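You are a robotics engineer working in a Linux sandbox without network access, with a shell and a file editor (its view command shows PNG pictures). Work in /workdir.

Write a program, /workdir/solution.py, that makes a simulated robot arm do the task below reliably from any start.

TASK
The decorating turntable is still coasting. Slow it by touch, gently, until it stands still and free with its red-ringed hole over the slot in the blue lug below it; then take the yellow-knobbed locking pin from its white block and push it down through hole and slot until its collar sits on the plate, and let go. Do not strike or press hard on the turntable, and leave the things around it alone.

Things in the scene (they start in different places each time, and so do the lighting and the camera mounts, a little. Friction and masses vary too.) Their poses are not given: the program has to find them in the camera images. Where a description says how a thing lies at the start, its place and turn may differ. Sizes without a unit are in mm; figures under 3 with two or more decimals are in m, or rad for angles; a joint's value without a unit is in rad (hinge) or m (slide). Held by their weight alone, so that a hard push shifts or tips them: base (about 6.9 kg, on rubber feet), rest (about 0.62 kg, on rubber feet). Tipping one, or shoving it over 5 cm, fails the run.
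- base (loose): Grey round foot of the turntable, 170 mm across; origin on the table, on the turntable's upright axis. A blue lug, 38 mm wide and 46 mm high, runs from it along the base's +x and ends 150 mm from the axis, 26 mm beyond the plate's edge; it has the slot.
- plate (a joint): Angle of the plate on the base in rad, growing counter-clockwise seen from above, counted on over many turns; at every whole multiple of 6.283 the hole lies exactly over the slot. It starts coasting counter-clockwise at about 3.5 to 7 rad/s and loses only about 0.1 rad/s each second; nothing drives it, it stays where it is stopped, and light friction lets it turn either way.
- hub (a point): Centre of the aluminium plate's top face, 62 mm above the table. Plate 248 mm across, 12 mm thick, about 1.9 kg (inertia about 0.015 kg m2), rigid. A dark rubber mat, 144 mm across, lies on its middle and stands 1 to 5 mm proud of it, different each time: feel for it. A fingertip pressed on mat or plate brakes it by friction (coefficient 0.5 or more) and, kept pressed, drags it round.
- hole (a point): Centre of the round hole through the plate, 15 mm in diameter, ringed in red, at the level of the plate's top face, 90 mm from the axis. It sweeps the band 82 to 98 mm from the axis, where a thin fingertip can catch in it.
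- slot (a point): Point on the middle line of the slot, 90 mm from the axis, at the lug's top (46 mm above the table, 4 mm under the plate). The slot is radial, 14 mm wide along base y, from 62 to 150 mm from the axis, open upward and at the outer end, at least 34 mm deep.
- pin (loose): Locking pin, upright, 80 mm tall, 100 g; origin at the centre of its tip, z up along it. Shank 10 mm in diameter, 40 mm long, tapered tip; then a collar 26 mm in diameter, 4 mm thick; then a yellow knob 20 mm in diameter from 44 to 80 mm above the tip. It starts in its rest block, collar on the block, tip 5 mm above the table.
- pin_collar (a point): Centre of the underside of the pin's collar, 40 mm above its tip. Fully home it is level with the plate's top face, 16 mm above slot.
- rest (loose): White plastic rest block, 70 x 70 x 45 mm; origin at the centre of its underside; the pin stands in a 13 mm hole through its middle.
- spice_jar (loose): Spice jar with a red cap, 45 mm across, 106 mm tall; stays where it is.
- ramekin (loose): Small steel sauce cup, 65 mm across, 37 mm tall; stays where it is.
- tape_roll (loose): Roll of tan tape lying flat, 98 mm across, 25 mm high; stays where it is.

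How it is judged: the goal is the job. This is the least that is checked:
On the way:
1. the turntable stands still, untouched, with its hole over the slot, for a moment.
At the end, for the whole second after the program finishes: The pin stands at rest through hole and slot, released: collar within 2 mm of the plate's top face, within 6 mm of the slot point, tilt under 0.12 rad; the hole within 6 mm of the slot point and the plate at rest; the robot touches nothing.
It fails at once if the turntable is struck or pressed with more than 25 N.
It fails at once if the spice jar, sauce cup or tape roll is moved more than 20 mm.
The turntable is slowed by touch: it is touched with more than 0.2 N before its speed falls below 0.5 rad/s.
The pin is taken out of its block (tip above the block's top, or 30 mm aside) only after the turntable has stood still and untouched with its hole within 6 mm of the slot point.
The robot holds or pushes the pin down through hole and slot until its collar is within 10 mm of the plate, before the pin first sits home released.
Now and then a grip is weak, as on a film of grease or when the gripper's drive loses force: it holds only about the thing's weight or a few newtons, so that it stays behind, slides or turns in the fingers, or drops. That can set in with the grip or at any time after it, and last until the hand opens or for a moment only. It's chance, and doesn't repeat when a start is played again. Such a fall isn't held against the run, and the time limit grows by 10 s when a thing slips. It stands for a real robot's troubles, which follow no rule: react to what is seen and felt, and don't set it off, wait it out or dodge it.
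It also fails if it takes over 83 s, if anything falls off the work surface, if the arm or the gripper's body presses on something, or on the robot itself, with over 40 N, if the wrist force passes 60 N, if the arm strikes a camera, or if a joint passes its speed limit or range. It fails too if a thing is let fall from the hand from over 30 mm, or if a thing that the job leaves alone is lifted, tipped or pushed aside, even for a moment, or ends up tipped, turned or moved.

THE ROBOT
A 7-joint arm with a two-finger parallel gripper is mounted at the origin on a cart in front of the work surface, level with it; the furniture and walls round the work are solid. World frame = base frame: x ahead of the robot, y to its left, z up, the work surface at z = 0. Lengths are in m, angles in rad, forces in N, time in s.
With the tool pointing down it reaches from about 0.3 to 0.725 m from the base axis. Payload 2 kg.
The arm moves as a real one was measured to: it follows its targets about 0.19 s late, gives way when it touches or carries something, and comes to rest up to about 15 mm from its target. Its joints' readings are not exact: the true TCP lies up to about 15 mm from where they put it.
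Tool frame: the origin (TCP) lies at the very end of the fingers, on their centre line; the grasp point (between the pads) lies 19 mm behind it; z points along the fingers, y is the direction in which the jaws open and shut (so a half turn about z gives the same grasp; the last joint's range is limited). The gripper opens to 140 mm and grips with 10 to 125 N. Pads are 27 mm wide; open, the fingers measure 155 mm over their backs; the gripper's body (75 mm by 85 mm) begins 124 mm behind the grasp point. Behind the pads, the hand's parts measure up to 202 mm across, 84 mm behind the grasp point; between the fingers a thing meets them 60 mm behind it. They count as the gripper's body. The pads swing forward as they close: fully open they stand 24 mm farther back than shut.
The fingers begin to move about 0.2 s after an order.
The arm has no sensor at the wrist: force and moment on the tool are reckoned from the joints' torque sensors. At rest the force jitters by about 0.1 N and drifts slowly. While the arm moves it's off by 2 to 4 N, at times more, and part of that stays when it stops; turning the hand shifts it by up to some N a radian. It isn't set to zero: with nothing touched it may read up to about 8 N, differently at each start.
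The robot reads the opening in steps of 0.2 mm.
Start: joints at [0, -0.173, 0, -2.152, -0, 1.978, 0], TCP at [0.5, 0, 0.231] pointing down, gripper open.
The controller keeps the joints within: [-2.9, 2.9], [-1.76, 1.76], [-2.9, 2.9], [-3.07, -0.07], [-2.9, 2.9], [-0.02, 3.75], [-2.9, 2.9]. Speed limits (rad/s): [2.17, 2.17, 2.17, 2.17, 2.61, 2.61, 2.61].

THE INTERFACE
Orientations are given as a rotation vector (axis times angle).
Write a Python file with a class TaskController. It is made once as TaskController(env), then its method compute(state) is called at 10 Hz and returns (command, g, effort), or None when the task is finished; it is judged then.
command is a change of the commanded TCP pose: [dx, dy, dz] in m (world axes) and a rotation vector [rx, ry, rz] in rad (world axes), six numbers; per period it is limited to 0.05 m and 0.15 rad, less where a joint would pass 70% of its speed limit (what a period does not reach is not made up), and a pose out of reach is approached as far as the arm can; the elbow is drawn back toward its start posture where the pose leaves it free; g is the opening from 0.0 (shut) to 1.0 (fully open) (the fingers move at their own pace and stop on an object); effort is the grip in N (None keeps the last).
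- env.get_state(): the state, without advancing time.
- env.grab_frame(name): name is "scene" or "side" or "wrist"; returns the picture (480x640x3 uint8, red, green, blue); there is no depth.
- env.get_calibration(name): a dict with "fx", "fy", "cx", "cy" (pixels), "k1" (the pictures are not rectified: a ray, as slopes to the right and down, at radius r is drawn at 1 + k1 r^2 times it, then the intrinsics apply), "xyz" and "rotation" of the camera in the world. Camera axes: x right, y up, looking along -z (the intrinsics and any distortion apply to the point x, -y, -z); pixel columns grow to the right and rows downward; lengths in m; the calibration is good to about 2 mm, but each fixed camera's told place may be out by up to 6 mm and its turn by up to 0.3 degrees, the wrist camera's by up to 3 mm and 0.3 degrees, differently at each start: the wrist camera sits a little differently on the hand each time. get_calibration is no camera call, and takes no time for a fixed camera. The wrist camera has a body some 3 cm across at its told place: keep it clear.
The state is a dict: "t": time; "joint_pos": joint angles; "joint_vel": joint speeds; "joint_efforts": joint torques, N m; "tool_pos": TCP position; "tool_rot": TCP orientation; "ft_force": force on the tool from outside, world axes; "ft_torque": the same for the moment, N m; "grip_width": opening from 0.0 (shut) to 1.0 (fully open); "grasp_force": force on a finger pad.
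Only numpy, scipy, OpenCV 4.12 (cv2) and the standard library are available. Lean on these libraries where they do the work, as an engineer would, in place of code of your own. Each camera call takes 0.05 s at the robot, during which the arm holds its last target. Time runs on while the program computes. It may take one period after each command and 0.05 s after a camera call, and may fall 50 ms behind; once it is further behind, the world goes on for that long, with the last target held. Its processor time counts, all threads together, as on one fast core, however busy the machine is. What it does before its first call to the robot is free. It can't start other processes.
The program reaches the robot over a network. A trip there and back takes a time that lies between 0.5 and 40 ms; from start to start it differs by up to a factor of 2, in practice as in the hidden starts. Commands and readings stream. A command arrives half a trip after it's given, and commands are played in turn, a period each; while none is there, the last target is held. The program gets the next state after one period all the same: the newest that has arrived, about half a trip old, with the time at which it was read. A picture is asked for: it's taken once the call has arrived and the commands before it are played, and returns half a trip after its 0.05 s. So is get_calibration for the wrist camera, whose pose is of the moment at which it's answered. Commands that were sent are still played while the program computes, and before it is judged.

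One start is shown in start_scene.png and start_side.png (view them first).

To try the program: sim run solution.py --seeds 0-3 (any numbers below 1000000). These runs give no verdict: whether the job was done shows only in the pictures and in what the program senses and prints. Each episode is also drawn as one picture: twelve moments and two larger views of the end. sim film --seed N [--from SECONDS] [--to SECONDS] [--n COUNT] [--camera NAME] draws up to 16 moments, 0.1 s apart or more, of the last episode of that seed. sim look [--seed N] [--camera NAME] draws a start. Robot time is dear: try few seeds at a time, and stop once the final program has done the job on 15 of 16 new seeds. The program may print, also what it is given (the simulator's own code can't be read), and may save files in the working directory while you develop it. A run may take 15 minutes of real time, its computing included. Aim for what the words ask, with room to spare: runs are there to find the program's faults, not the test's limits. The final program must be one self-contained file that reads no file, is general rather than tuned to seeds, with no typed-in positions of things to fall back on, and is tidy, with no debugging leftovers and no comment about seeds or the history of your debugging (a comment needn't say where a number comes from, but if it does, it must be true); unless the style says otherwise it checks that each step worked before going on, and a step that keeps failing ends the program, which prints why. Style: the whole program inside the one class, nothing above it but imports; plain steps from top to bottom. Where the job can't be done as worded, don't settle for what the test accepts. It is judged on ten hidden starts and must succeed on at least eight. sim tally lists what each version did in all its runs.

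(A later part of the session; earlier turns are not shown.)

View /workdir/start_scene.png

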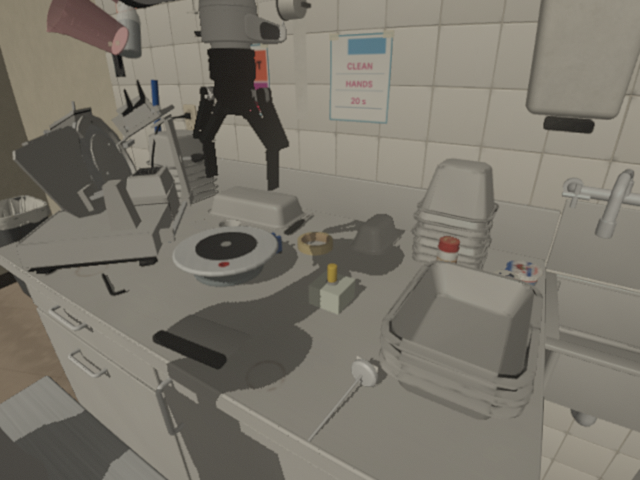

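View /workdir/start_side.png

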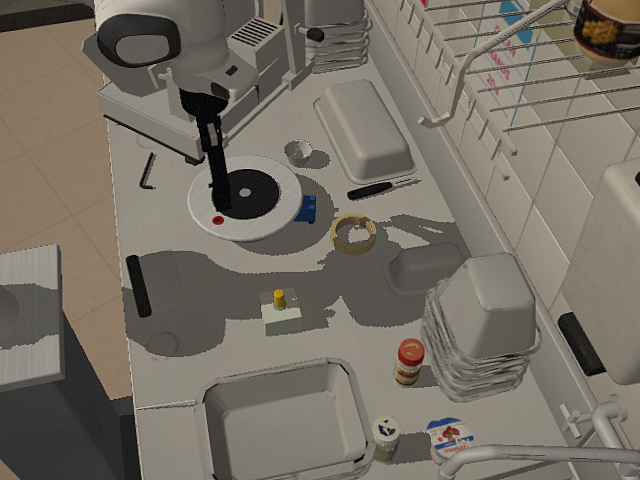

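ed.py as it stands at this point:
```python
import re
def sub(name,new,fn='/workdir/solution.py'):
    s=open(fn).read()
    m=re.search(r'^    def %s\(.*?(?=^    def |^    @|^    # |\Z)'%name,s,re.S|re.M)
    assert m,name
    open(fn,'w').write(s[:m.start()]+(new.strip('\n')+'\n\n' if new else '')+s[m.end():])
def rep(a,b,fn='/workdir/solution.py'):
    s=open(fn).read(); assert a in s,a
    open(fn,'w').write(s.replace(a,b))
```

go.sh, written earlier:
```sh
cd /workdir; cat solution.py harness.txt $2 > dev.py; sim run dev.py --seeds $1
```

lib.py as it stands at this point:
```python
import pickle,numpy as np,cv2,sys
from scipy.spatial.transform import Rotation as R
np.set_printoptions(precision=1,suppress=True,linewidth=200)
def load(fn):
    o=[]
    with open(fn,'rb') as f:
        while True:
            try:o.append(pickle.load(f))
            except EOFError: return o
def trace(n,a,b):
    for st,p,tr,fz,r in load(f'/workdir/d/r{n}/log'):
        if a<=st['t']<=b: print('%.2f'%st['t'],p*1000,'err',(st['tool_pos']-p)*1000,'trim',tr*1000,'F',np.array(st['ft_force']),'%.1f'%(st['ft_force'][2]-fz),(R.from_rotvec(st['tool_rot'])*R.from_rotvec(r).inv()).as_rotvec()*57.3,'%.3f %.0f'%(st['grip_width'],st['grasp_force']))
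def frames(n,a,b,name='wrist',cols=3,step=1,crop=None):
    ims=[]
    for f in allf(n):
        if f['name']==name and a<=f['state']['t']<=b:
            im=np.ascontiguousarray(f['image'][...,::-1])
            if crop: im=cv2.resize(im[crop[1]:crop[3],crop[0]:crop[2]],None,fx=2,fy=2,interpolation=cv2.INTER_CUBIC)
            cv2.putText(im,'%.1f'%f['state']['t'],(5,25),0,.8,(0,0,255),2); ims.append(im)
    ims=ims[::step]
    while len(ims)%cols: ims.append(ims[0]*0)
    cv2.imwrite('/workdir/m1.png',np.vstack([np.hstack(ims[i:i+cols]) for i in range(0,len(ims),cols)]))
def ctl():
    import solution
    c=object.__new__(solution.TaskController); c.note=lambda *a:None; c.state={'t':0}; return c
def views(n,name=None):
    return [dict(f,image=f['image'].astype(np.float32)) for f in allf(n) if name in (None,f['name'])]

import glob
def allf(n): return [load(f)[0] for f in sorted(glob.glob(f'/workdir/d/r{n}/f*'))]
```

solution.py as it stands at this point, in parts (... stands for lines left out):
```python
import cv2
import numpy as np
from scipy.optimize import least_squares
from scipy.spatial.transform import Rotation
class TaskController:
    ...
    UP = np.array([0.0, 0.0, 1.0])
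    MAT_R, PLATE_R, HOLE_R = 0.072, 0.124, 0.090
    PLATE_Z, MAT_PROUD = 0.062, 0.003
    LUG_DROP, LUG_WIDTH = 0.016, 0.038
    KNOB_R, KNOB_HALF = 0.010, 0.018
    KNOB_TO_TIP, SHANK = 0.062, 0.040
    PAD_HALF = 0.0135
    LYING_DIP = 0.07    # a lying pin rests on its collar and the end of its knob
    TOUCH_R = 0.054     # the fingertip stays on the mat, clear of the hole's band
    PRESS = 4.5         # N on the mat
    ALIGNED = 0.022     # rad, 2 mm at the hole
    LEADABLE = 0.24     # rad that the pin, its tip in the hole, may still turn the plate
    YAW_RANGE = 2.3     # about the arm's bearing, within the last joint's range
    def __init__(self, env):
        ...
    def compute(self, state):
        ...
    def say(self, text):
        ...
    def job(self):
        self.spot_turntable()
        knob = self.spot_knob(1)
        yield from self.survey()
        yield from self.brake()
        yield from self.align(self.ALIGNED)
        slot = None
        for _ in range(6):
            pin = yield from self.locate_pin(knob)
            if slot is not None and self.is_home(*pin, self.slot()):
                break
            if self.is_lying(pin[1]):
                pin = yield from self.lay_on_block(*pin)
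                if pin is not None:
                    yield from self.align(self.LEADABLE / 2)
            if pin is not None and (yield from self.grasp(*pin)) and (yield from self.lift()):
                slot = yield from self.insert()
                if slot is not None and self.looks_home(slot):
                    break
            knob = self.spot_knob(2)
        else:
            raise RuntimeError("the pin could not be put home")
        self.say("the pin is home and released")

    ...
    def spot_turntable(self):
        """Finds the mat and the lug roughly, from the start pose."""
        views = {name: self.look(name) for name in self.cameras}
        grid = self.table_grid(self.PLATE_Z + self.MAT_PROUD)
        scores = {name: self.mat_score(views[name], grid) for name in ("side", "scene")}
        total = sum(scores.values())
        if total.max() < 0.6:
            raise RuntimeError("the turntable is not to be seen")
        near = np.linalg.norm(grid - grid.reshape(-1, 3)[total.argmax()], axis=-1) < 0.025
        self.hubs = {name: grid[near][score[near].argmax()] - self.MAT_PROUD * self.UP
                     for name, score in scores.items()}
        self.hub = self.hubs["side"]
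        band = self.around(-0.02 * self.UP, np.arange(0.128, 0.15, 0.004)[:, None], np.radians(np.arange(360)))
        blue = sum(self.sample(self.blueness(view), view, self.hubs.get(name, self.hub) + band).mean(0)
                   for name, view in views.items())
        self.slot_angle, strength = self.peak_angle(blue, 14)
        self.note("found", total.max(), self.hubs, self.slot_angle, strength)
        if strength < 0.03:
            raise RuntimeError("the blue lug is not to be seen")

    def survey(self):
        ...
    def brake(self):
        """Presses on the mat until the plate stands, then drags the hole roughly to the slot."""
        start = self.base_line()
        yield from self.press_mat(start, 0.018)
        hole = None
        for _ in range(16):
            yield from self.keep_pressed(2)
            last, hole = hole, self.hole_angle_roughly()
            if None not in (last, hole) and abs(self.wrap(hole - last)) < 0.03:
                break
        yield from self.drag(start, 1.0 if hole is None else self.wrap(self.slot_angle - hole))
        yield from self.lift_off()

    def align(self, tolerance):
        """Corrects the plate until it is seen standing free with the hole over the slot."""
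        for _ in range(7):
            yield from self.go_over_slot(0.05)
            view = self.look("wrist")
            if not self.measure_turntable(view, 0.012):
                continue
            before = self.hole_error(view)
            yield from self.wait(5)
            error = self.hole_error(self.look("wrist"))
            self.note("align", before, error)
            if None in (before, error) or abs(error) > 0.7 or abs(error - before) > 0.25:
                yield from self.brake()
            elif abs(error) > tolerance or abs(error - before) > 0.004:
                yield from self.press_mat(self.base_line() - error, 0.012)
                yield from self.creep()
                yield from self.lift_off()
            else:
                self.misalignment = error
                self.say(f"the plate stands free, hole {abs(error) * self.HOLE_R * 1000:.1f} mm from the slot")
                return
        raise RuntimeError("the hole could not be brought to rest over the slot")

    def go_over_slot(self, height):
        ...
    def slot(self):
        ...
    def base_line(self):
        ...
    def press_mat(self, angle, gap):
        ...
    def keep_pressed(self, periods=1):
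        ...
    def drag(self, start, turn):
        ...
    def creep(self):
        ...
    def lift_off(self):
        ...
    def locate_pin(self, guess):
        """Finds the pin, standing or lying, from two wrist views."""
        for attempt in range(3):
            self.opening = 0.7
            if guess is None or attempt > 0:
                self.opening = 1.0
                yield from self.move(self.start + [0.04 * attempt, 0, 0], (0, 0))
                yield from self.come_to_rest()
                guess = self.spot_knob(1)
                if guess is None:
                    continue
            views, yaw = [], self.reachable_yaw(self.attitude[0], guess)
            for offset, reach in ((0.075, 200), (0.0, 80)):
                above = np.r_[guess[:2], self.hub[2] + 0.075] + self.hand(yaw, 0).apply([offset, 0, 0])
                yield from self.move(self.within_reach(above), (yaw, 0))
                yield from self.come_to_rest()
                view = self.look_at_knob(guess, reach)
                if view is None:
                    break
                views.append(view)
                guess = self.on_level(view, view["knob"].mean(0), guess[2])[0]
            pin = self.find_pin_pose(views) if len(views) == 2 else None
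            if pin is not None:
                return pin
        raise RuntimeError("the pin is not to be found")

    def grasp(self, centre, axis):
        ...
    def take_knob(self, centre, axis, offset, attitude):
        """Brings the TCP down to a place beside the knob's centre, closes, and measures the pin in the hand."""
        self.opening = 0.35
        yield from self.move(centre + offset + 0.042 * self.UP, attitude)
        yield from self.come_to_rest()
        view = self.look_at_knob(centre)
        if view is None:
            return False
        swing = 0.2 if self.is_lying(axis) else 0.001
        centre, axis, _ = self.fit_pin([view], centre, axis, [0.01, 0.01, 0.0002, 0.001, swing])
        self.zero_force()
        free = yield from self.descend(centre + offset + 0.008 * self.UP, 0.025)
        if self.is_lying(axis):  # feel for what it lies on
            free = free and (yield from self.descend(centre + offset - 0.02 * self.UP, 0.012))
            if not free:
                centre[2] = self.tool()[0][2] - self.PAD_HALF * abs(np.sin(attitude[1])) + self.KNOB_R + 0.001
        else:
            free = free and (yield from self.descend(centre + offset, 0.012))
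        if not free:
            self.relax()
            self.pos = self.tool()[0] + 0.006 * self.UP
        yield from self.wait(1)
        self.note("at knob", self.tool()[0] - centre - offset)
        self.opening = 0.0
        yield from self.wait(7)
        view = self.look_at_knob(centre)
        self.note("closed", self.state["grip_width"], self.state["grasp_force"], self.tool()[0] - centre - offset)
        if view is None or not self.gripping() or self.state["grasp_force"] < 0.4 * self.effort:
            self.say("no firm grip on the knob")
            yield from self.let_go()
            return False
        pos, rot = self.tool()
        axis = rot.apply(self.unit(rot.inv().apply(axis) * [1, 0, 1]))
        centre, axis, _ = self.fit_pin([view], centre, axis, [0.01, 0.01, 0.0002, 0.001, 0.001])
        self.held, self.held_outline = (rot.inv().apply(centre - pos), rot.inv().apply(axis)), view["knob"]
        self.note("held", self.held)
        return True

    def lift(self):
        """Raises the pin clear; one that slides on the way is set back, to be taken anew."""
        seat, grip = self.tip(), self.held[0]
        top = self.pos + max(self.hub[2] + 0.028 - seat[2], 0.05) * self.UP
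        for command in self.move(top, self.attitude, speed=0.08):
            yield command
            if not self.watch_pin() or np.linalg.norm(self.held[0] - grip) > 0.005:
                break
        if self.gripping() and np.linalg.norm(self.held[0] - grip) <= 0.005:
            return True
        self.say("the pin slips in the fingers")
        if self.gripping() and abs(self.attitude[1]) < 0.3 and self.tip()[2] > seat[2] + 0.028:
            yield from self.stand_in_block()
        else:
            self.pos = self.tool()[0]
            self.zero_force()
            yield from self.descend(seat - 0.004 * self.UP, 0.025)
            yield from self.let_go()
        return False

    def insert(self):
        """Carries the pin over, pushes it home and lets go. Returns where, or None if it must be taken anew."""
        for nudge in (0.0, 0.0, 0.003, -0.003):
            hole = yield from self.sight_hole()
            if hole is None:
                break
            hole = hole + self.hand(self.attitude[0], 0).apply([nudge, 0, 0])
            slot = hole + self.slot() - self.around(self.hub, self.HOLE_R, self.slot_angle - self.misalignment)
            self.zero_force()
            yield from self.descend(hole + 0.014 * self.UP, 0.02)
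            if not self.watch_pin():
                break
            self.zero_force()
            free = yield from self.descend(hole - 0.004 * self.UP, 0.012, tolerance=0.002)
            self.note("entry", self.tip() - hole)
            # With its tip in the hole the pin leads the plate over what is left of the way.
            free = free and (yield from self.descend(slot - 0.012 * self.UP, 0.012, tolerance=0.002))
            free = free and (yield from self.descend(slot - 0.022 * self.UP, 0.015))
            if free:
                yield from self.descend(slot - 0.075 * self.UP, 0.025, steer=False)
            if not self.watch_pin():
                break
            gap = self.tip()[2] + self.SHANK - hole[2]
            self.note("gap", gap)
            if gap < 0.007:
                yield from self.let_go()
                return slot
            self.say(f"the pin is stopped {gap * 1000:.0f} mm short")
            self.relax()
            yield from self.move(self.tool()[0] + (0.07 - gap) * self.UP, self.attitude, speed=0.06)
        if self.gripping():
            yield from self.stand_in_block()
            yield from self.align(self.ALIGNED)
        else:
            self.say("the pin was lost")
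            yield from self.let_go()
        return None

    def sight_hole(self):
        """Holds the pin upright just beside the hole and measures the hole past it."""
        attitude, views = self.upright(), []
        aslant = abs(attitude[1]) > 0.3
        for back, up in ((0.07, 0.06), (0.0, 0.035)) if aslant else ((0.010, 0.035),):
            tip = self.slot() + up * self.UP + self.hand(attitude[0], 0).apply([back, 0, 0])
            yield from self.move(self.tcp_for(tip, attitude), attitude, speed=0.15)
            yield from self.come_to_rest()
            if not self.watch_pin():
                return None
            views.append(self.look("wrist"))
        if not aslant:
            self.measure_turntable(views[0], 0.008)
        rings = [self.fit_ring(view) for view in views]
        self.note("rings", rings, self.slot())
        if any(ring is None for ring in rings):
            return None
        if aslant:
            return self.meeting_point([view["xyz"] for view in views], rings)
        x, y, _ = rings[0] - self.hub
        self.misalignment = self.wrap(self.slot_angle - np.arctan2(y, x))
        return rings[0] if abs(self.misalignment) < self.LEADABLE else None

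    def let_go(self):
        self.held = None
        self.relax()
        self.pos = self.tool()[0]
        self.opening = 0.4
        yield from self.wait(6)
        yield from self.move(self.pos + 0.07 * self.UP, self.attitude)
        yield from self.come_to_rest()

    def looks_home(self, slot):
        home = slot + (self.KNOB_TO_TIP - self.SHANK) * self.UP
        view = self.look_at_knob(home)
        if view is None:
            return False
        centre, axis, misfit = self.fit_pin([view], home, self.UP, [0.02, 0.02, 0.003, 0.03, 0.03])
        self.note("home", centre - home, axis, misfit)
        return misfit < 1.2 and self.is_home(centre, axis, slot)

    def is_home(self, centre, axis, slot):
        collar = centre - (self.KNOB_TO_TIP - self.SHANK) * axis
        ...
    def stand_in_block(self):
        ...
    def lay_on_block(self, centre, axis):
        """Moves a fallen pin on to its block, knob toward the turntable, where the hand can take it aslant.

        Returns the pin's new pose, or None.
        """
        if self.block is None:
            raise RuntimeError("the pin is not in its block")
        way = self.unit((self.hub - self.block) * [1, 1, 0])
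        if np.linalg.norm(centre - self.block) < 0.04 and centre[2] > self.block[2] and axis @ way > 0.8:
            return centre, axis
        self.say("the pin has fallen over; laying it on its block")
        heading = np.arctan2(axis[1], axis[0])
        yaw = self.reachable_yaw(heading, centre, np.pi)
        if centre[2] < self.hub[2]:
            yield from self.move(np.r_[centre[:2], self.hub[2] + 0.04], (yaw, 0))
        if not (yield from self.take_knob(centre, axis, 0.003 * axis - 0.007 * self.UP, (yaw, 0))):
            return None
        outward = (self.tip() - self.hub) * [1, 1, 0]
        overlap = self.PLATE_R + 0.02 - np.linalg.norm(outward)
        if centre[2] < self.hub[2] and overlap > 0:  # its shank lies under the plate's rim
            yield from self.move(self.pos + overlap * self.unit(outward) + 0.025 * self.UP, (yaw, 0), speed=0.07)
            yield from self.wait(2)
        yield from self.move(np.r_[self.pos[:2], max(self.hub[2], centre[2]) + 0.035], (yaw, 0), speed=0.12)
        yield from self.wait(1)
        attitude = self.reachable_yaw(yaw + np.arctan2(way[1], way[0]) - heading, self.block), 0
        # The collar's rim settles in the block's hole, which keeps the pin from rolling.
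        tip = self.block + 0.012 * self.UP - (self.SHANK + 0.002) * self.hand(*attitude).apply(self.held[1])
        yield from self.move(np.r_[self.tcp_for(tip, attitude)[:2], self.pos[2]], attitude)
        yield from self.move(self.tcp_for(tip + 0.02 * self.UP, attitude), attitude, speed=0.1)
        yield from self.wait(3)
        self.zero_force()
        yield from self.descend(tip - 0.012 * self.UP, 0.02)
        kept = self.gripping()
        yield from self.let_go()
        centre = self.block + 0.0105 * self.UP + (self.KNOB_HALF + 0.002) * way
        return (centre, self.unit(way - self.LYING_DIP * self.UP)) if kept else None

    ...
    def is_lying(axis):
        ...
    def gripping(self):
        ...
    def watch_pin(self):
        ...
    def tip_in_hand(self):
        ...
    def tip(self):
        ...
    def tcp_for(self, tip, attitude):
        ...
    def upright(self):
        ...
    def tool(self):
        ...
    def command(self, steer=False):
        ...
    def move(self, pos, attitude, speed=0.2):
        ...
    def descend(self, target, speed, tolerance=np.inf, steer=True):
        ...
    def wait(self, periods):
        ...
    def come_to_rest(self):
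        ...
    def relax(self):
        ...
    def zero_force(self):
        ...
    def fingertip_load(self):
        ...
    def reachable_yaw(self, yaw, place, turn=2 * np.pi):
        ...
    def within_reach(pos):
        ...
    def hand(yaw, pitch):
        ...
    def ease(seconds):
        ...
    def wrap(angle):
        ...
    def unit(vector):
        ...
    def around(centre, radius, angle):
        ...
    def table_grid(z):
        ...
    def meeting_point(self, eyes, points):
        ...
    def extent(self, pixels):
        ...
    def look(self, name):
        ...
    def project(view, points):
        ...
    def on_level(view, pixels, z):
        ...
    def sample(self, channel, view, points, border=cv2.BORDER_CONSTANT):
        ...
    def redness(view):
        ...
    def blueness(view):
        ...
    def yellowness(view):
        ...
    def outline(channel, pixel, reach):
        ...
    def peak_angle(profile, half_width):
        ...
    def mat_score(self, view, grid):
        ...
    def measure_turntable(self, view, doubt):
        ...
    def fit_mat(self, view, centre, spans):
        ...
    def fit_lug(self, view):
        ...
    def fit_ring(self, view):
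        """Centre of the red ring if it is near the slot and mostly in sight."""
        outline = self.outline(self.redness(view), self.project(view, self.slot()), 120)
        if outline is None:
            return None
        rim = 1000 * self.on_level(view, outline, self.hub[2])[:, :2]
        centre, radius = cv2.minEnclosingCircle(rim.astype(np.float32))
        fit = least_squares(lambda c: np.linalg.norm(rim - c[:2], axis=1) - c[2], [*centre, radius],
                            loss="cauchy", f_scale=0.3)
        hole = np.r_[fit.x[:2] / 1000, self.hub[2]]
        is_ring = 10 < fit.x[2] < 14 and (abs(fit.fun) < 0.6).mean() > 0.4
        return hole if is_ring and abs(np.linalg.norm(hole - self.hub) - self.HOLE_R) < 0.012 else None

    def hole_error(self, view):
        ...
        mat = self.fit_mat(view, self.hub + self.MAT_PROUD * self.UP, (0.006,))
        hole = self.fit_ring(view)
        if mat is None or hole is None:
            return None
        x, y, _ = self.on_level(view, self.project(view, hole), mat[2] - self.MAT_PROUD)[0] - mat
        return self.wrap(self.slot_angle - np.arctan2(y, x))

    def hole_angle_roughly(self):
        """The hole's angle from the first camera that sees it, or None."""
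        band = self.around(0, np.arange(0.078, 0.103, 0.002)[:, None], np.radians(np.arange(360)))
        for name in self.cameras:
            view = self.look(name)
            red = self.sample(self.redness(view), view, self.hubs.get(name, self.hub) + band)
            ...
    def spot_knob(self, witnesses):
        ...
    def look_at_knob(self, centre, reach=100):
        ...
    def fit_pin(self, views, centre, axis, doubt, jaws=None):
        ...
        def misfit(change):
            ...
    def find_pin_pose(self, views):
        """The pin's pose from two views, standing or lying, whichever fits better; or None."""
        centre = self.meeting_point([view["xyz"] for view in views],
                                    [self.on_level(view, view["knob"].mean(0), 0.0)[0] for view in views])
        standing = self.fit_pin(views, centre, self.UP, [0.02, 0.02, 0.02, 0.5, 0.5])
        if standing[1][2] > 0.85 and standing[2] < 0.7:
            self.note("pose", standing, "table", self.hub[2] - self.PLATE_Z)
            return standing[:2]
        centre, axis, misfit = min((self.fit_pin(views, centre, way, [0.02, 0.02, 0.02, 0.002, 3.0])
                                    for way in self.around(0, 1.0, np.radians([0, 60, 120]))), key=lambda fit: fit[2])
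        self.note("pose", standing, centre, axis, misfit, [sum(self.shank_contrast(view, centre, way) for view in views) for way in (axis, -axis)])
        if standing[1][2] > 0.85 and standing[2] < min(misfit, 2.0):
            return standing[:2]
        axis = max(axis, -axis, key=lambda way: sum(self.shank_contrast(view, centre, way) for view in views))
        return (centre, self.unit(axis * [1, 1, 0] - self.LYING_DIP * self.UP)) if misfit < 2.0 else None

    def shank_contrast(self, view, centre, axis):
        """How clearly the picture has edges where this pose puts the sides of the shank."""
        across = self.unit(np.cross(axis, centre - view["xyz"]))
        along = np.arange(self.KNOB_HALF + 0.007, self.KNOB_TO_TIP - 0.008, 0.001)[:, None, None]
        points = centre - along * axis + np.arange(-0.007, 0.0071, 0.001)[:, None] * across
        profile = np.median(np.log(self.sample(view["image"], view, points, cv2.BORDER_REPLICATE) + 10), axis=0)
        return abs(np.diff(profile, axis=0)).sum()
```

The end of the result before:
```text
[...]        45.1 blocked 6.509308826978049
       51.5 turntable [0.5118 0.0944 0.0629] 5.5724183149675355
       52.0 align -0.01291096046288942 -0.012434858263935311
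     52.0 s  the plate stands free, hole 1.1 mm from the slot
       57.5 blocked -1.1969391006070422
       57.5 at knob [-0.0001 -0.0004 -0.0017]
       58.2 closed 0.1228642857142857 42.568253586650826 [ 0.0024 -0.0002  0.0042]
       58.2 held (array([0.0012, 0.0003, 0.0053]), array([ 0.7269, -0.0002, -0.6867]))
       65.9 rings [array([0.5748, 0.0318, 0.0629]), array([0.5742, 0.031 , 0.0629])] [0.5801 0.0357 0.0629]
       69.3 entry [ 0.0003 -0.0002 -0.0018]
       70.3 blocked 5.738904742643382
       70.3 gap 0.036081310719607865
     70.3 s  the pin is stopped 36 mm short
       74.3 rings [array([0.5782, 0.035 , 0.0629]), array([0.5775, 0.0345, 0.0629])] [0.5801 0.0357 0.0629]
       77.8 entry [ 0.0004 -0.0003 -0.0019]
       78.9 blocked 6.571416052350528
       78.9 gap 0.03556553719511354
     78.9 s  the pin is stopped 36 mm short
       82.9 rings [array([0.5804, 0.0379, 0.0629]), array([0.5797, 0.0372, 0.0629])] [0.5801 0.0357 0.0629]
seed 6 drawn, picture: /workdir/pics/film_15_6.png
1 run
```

```bash
cd /workdir; cat >> lib.py <<'E'
def pick(sel,box=(160,120,480,360),cols=3):
    ims=[]
    for n,ts in sel:
        F=[f for f in allf(n) if f['name']=='wrist']
        for t in ts:
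            f=min(F,key=lambda f:abs(f['state']['t']-t)); im=cv2.resize(np.ascontiguousarray(f['image'][box[1]:box[3],box[0]:box[2],::-1]),None,fx=2,fy=2,interpolation=cv2.INTER_CUBIC)
            if f['held'] is not None:
                c=ctl(); p,r=f['tool']; a=r.apply(f['held'][1]); ce=p+r.apply(f['held'][0])
                for s in (.018,-.018,-.062):
                    u=(c.project(f,ce+s*a)-box[:2]+.5)*2-.5; cv2.circle(im,tuple(int(round(x)) for x in u),2,(0,255,0),-1)
            cv2.putText(im,'%.1f'%f['state']['t'],(5,25),0,.8,(0,0,255),2); ims.append(im)
    while len(ims)%cols: ims.append(ims[0]*0)
    cv2.imwrite('/workdir/m1.png',np.vstack([np.hstack(ims[i:i+cols]) for i in range(0,len(ims),cols)]))
E
python3 -c "
from lib import *
pick([(2983,(30.7,31.9,55.3,58.3,64.2,65.9,70.3,78.9)),(328,(80.1,87,88.3,91.4))],(160,80,480,340))"
```

View /workdir/m1.png

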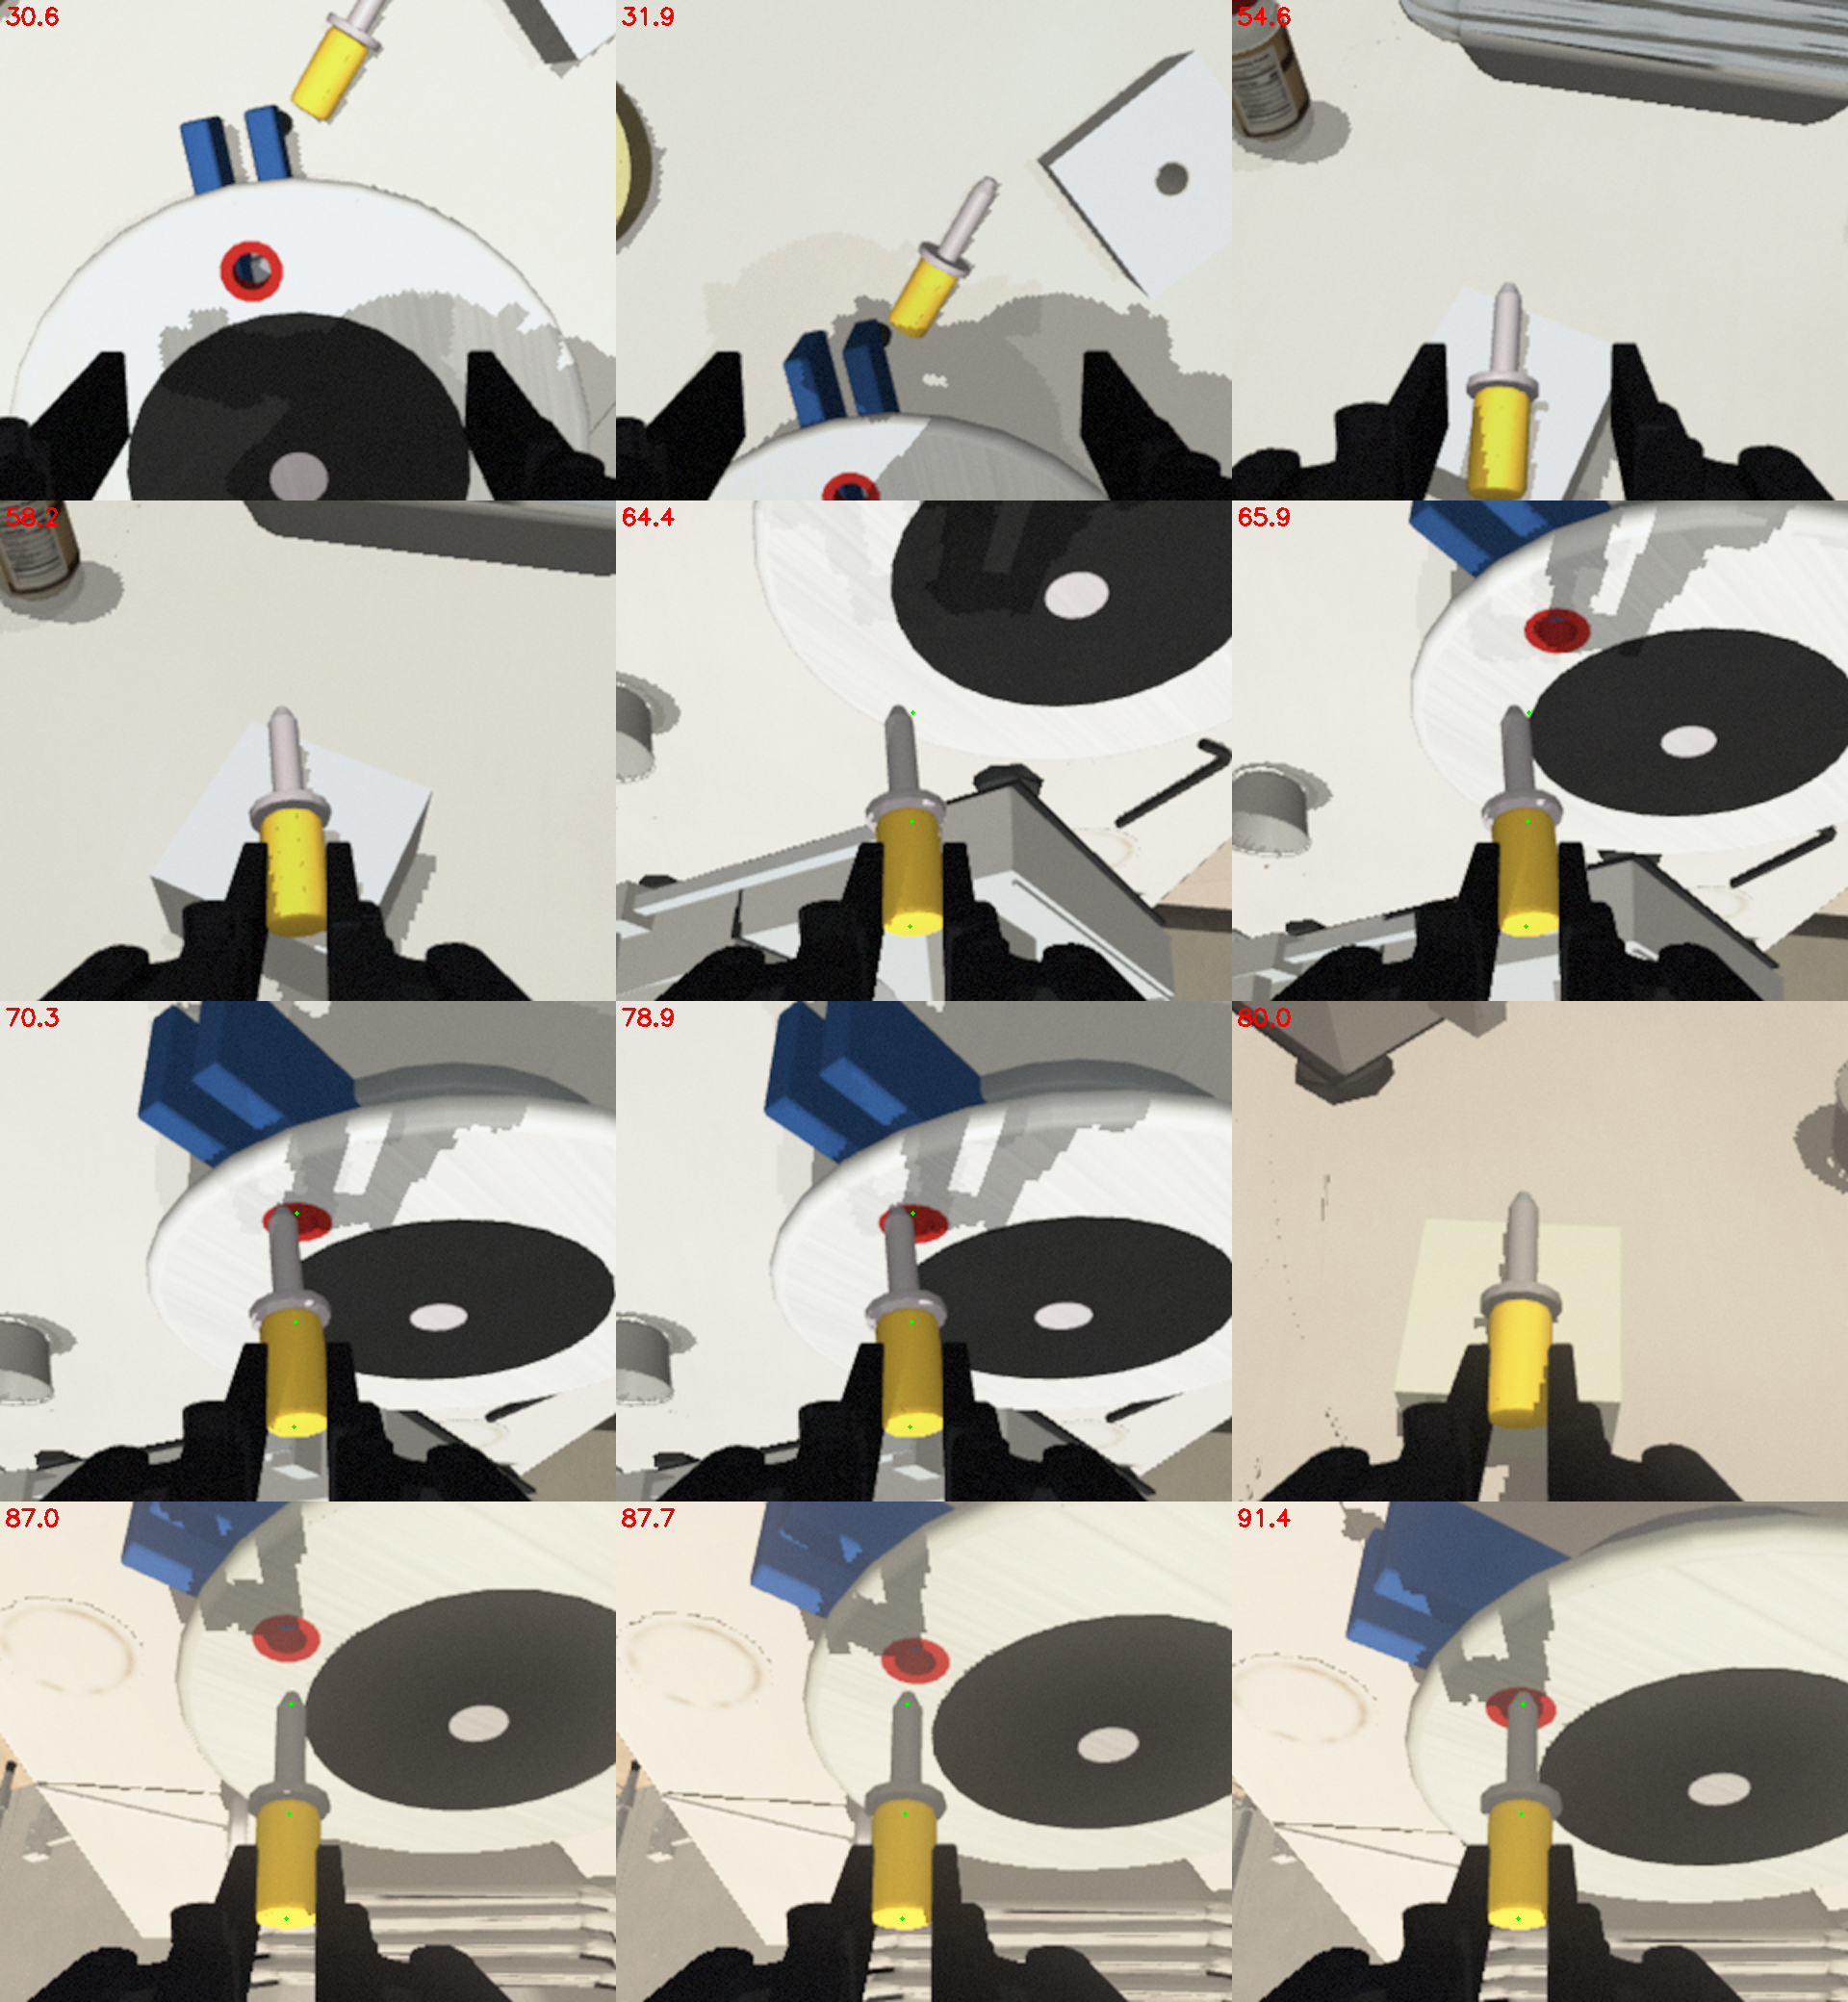

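```bash
cd /workdir; python3 - <<'E'
from ed import *
sub('sight_hole','''
    def sight_hole(self):
        """Holds the pin upright above the plate and measures the hole past it, or returns None."""
        view = yield from self.hover_by_slot()
        if view is None:
            return None
        if not self.is_aslant():
            self.measure_turntable(view, 0.008)
        hole = self.fit_ring(view)
        self.note("ring", hole, self.slot())
        if hole is None:
            return None
        x, y, _ = hole - self.hub
        self.misalignment = self.wrap(self.slot_angle - np.arctan2(y, x))
        return hole if abs(self.misalignment) < self.LEADABLE else None

    def hover_by_slot(self):
        attitude = self.upright()
        tip = self.slot() + 0.035 * self.UP + self.hand(attitude[0], 0).apply([0.01, 0, 0])
        yield from self.move(self.tcp_for(tip, attitude), attitude, speed=0.15)
        yield from self.come_to_rest()
        return self.look("wrist") if self.watch_pin() else None

    def feel_plate(self):
        """Aslant, the readings put the turntable elsewhere: finds it again by sight and with the pin's tip."""
        view = yield from self.hover_by_slot()
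        hole = None if view is None else self.fit_ring(view)
        if hole is None:
            return
        self.zero_force()
        yield from self.descend(self.around(hole, 0.022, self.slot_angle + np.pi / 2) - 0.015 * self.UP, 0.02)
        hole = self.on_level(view, self.project(view, hole), self.tip()[2])[0]
        self.note("felt", hole, self.slot())
        if self.gripping():
            self.hub = self.around(hole, -self.HOLE_R, self.slot_angle - self.misalignment)
        self.relax()
        yield from self.move(self.tool()[0] + 0.025 * self.UP, self.attitude)
''')
rep('''        for nudge in (0.0, 0.0, 0.003, -0.003):
            hole = yield from self.sight_hole()
            if hole is None:
                break
            hole = hole + self.hand(self.attitude[0], 0).apply([nudge, 0, 0])
''','''        if abs(self.upright()[1]) > 0.3:
            yield from self.feel_plate()
        for nudge in (0.0, 0.0, 0.003, -0.003):
            hole = yield from self.sight_hole()
            if hole is None:
                break
            hole = hole + self.hand(self.attitude[0], 0).apply([nudge, 0, 0])
''')
rep("abs(self.upright()[1]) > 0.3","self.is_aslant()")
rep("abs(self.attitude[1]) < 0.3 and","not self.is_aslant() and")
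sub('upright','''
    def is_aslant(self):
        return abs(self.held[1][0]) > 0.3

    def upright(self):
        """The attitude in which the held pin hangs straight down."""
        return self.attitude[0] if self.is_aslant() else self.yaw, -np.arctan2(self.held[1][0], -self.held[1][2])
''')
rep("self.measure_turntable(view, 0.012)","self.measure_turntable(view, 0.025)")
rep("- self.HOLE_R) < 0.012","- self.HOLE_R) < 0.02")
rep('''        centre, axis, _ = self.fit_pin([view], centre, axis, [0.01, 0.01, 0.0002, 0.001, 0.001])
        self.held,''','''        centre, axis, _ = self.fit_pin([view], centre, axis, [0.01, 0.01, 0.0002, 0.001, swing], rot.apply([0, 1, 0]))
        self.held,''')
rep("self.pos = self.tool()[0] + 0.006 * self.UP","self.pos = self.tool()[0] + 0.005 * self.UP")
rep("if misfit < 2.0 else None","if misfit < 2.5 else None")
sub('shank_contrast','''
    def shank_contrast(self, view, centre, axis):
        """How clearly the picture has an edge along each side of the shank, were this the pin's pose."""
        across = self.unit(np.cross(axis, centre - view["xyz"]))
        along = np.arange(self.KNOB_HALF + 0.007, self.KNOB_TO_TIP - 0.008, 0.001)[:, None, None]
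        points = centre - along * axis + np.linspace(-0.008, 0.008, 17)[:, None] * across
        strip = np.log(self.sample(view["image"], view, points, cv2.BORDER_REPLICATE) + 10).mean(2)
        edges = abs(strip[:, 2:] - strip[:, :-2])
        steel = self.sample(self.blueness(view), view, points)[:, 8] < 0.05
        return np.mean(np.minimum(edges[:, :6].max(1), edges[:, -6:].max(1)).clip(0, 0.3) * steel)
''')
sub('hole_angle_roughly','''
    def hole_angles(self):
        """Yields (camera, the hole's rough angle) for each camera in turn that sees the ring."""
        band = self.around(0, np.arange(0.078, 0.103, 0.002)[:, None], np.radians(np.arange(360)))
        for name in self.cameras:
            view = self.look(name)
            red = self.sample(self.redness(view), view, self.hubs.get(name, self.hub) + band)
            angle, strength = self.peak_angle(red.mean(0), 8)
            if strength > 0.04:
                yield name, angle

    def plate_has_stayed(self):
        """Whether the fixed cameras still see the hole where it was when it was aligned."""
        turns = [abs(self.wrap(angle - self.aligned_at[name])) for name, angle in self.hole_angles()
                 if name in self.aligned_at and name != "wrist"]
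        self.note("stayed", turns)
        return bool(turns) and max(turns) < 0.02
''')
rep("self.hole_angle_roughly()","next((angle for _, angle in self.hole_angles()), None)")
rep("                self.misalignment = error\n","                self.misalignment, self.aligned_at = error, dict(self.hole_angles())\n")
rep("                if pin is not None:\n                    yield from self.align(self.LEA","                if pin is not None and not self.plate_has_stayed():\n                    yield from self.align(self.LEA")
rep('''        yaw = self.reachable_yaw(heading, centre, np.pi)
        if centre[2]''','''        yaw = self.reachable_yaw(heading, centre, np.pi)
        other = self.reachable_yaw(yaw + np.pi, centre)
        if abs(np.sin(other - heading)) < 0.01 and abs(other - self.attitude[0]) < abs(yaw - self.attitude[0]) - 1.5:
            yaw = other
        if centre[2]''')
rep('''        other = self.reachable_yaw(yaw + np.pi, centre)
        if abs(np.sin(other - heading)) < 0.01 and abs(other - self.attitude[0]) < abs(yaw - self.attitude[0]) - 1.5:
            yaw = other
''','')
rep('''            if slot is not None and self.is_home(*pin, self.slot()):''','''            if slot is not None and self.is_home(*pin, self.slot()):''')
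rep('''        if self.is_aslant():
            yield from self.feel_plate()
''','''        hub = self.hub
        if self.is_aslant():
            yield from self.feel_plate()
''')
rep('''                yield from self.let_go()
                return slot''','''                yield from self.let_go()
                self.hub = hub
                return slot''')
rep('''        if self.gripping():
            yield from self.stand_in_block()
            yield from self.align''','''        self.hub = hub
        if self.gripping():
            yield from self.stand_in_block()
            yield from self.align''')
E
python3 - <<'E'
from lib import *
c=ctl(); c.note=lambda *a:print(a[-1]); np.set_printoptions(precision=3)
for n,ts in ((499,(31.3,32.5)),(2983,(30.6,31.9)),(328,(55.6,56.8))):
    V=views(n,'wrist')
    vs=[min(V,key=lambda f:abs(f['state']['t']-t)) for t in ts]; c.hub=vs[0]['hub']
    for v in vs: v['knob']=c.outline(c.yellowness(v),np.array([320,200]),200)
    print(c.find_pin_pose(vs))
V=views(2983,'wrist'); v=min(V,key=lambda f:abs(f['state']['t']-58.4)); v['knob']=c.outline(c.yellowness(v),np.array([320,270]),80)
p,r=v['tool']; ce,a,m=c.fit_pin([v],p+r.apply(v['held'][0]),r.apply(v['held'][1]),[.01,.01,.0002,.001,.2],r.apply([0,1,0])); print(r.inv().apply(a),m,c.project(v,ce-.062*a))
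E
sed -i 's/def sight_hole/def hover_by_slot/; s/Rec.sight_hole/Rec.hover_by_slot/' inj.txt
(cat inj.txt; echo DROP=7) > i.txt; bash go.sh 6 i.txt;(cat inj.txt; echo DROP=20) > i.txt; bash go.sh 7 i.txt
```

```text
[np.float32(0.016540742), np.float32(0.32470936)]
(array([ 0.574, -0.033,  0.012]), array([-0.255, -0.964, -0.07 ]))
[np.float32(0.5339797), np.float32(0.08378287)]
(array([ 0.603, -0.044,  0.015]), array([-0.12,  0.99, -0.07]))
[np.float32(0.09543079), np.float32(0.5513538)]
(array([ 0.442, -0.181,  0.072]), array([-0.551, -0.832, -0.07 ]))
[ 0.725 -0.071 -0.685] 0.3636715864556069 [307.302 190.042]
seed 6: stopped at 83.00 s: out of time (83.0 s)
  peaks (forces smoothed over 0.04 s; joint_speed as a share of its limit): {'wrist_N': 9.22, 'joint_speed': 0.5}
  printed:
    /workdir/d/r2983
       0.1 found 2.702732 {'side': array([0.516, 0.104, 0.062]), 'scene': array([0.512, 0.108, 0.062])} 5.4689698894406815 0.65697825
       0.3 knob [0.4264 0.1676 0.1477] [ 0.556 -0.144  0.085]
       3.5 turntable [0.5123 0.0935 0.0623] 5.5706132627763285
       6.2 blocked 0.3605989722855085
       6.2 touch 0.0659306952732513 0.065345569635607
       10.0 turntable [0.5118 0.0947 0.0633] 5.5724183149675355
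       10.5 align 0.04163744912931655 0.04165077975768661
       12.7 blocked 0.9881683616326047
       12.7 touch 0.06577981944712284 0.0659306952732513
       16.2 turntable [0.5118 0.0947 0.0633] 5.5724183149675355
       16.7 align -0.0017083487994522528 -0.001737230943769319
     16.9 s  the plate stands free, hole 0.2 mm from the slot
       20.0 pose (array([ 0.5543, -0.1477,  0.0704]), array([ 0.0277, -0.0005,  0.9996]), np.float64(0.47158747362486353)) table 0.0012898960532283649
       23.3 at knob [0.0001 0.0003 0.0009]
       24.0 closed 0.12644285714285713 40.483231181278825 [ 0.0007  0.0005 -0.0003]
       24.0 held (array([ 0.0009, -0.0008, -0.0113]), array([-0.0026, -0.    , -1.    ]))
    INJECTED DROP 26.5917
     27.7 s  the pin was lost
       29.5 knob [0.4348 0.276  0.1986] [ 0.604 -0.024  0.012]
       32.1 pose (array([ 0.6001, -0.0438,  0.0204]), array([ 0.1236, -0.7972,  0.5909]), np.float64(0.9819218907035387)) [ 0.5999 -0.044   0.0148] [-0.1377  0.9905  0.    ] 1.3672670138333838 [np.float32(0.5302585), np.float32(0.08737514)]
     32.1 s  the pin has fallen over; laying it on its block
       40.3 blocked 2.2232993846839473
       40.4 at knob [ 0.0006  0.0007 -0.0038]
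       41.1 closed 0.12405714285714284 40.548967123031616 [ 0.0033  0.0022 -0.0016]
       41.1 held (array([ 0.0041, -0.0004, -0.0088]), array([-0.9964,  0.0116,  0.0837]))
       45.2 blocked 6.517759391931849
       47.0 stayed [np.float64(0.042238767924804854), np.float64(0.014851852913614572)]
       51.8 turntable [0.5119 0.0944 0.0629] 5.5724183149675355
       52.4 align -0.014142514859578625 -0.014031057474191755
     52.5 s  the plate stands free, hole 1.3 mm from the slot
       57.9 blocked -0.0944323205187147
       58.0 at knob [ 0.0001 -0.0003 -0.0016]
       58.7 closed 0.12405714285714284 44.13464224483505 [0.004  0.0014 0.0042]
       58.7 held (array([0.0009, 0.0007, 0.0056]), array([ 0.7246, -0.0858, -0.6838]))
       67.8 blocked 5.512372019474647
       67.8 felt [0.5736 0.0371 0.0571] [0.5801 0.0357 0.0629]
       69.4 ring [0.5838 0.0516 0.0571] [0.5728 0.0362 0.0571]
       73.7 blocked 6.047790110594602
       73.7 entry [ 0.0007  0.0011 -0.0009]
       73.7 gap 0.03910397012114605
     73.7 s  the pin is stopped 39 mm short
       75.8 ring [0.5877 0.0592 0.0571] [0.5728 0.0362 0.0571]
     75.8 s  putting the pin back in its block
       82.4 blocked 6.007416258439244
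seed 6 drawn, picture: /workdir/pics/film_16_6.png
1 run
seed 7: stopped at 83.00 s: out of time (83.0 s)
  peaks (forces smoothed over 0.04 s; joint_speed as a share of its limit): {'wrist_N': 13.51, 'joint_speed': 0.51}
  printed:
    /workdir/d/r2501
       0.1 found 2.7166805 {'side': array([ 0.528, -0.02 ,  0.062]), 'scene': array([ 0.524, -0.024,  0.062])} 4.703719311515443 0.39182216
       0.3 knob [0.3724 0.1379 0.3144] [0.556 0.22  0.085]
       2.7 turntable [ 0.5361 -0.0321  0.063 ] 4.736198860302944
       5.3 blocked 2.480982996586509
       5.3 touch 0.06783331321167782 0.06600826039520062
       11.3 turntable [ 0.5358 -0.0308  0.0651] 4.738003912494151
       11.9 align -0.12708115722473323 -0.12662884281988696
       14.0 blocked -1.386015432793362
       14.0 touch 0.06779085236250303 0.06783331321167782
       18.9 turntable [ 0.5358 -0.031   0.065 ] 4.738003912494151
       19.4 align -0.019412692375169627 -0.019317569202463858
     19.6 s  the plate stands free, hole 1.7 mm from the slot
       23.5 pose (array([0.5689, 0.2345, 0.0699]), array([-0.0104,  0.0008,  0.9999]), np.float64(0.3982652372293096)) table 0.003049909576670798
       26.8 at knob [0.     0.     0.0013]
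       27.5 closed 0.12644285714285713 40.606904961168766 [0.     0.0001 0.    ]
       27.5 held (array([ 0.0013,  0.0007, -0.011 ]), array([-0.0148,  0.    , -0.9999]))
    INJECTED DROP 31.4167
     32.4 s  the pin was lost
       34.2 knob [0.436  0.2557 0.2935] [ 0.6   -0.212  0.012]
       37.3 pose (array([ 0.6051, -0.2213,  0.0171]), array([ 0.4676, -0.7384,  0.4859]), np.float64(1.1468084855030496)) [ 0.6055 -0.2214  0.0151] [-0.5816  0.8135  0.    ] 1.1655955535186386 [np.float32(0.57958174), np.float32(0.031534605)]
     37.3 s  the pin has fallen over; laying it on its block
       45.0 blocked 1.8216819208312802
       45.1 at knob [ 0.     -0.0001 -0.0038]
       45.8 closed 0.1228642857142857 41.135355066508055 [ 0.0014  0.0012 -0.0011]
       45.8 held (array([ 0.0027,  0.0011, -0.0082]), array([-0.9965,  0.0198,  0.0815]))
       52.2 blocked 5.807970871811702
       54.0 stayed [np.float64(0.0024748562277787656), np.float64(0.0009633469700043307)]
       62.0 at knob [-0.0001  0.0002 -0.0178]
       62.7 closed 0.19443571428571427 46.02634199894965 [ 0.0012 -0.0006 -0.0154]
       62.7 held (array([-0.0116, -0.0031, -0.0094]), array([ 0.7248, -0.0476, -0.6873]))
       63.6 moved in hand (array([-0.0121, -0.003 , -0.0098]), array([ 0.4327, -0.047 , -0.9003])) 0.5328297388744342
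       63.9 moved in hand (array([-0.0129, -0.003 , -0.0105]), array([ 0.3005, -0.0462, -0.9527])) 0.6313450079598353
     67.1 s  the pin was lost
       68.9 knob [0.4451 0.1838 0.3186] [0.536 0.052 0.085]
       71.5 pose (array([0.543 , 0.0504, 0.0777]), array([-0.2259, -0.963 ,  0.1471]), np.float64(0.8281334178823557)) [0.543  0.0505 0.0778] [ 0.2287  0.9735 -0.0001] 0.9028109056658312 [np.float32(0.32954258), np.float32(0.5329828)]
     71.5 s  the pin has fallen over; laying it on its block
       78.6 blocked -0.2695911221684437
       78.7 at knob [ 0.001  -0.0005 -0.0038]
       79.4 closed 0.12405714285714284 41.22760181531703 [ 0.0034 -0.0003 -0.0018]
       79.4 held (array([ 0.0066,  0.001 , -0.009 ]), array([-0.9968,  0.0259,  0.0761]))
seed 7 drawn, picture: /workdir/pics/film_17_7.png
1 run
```

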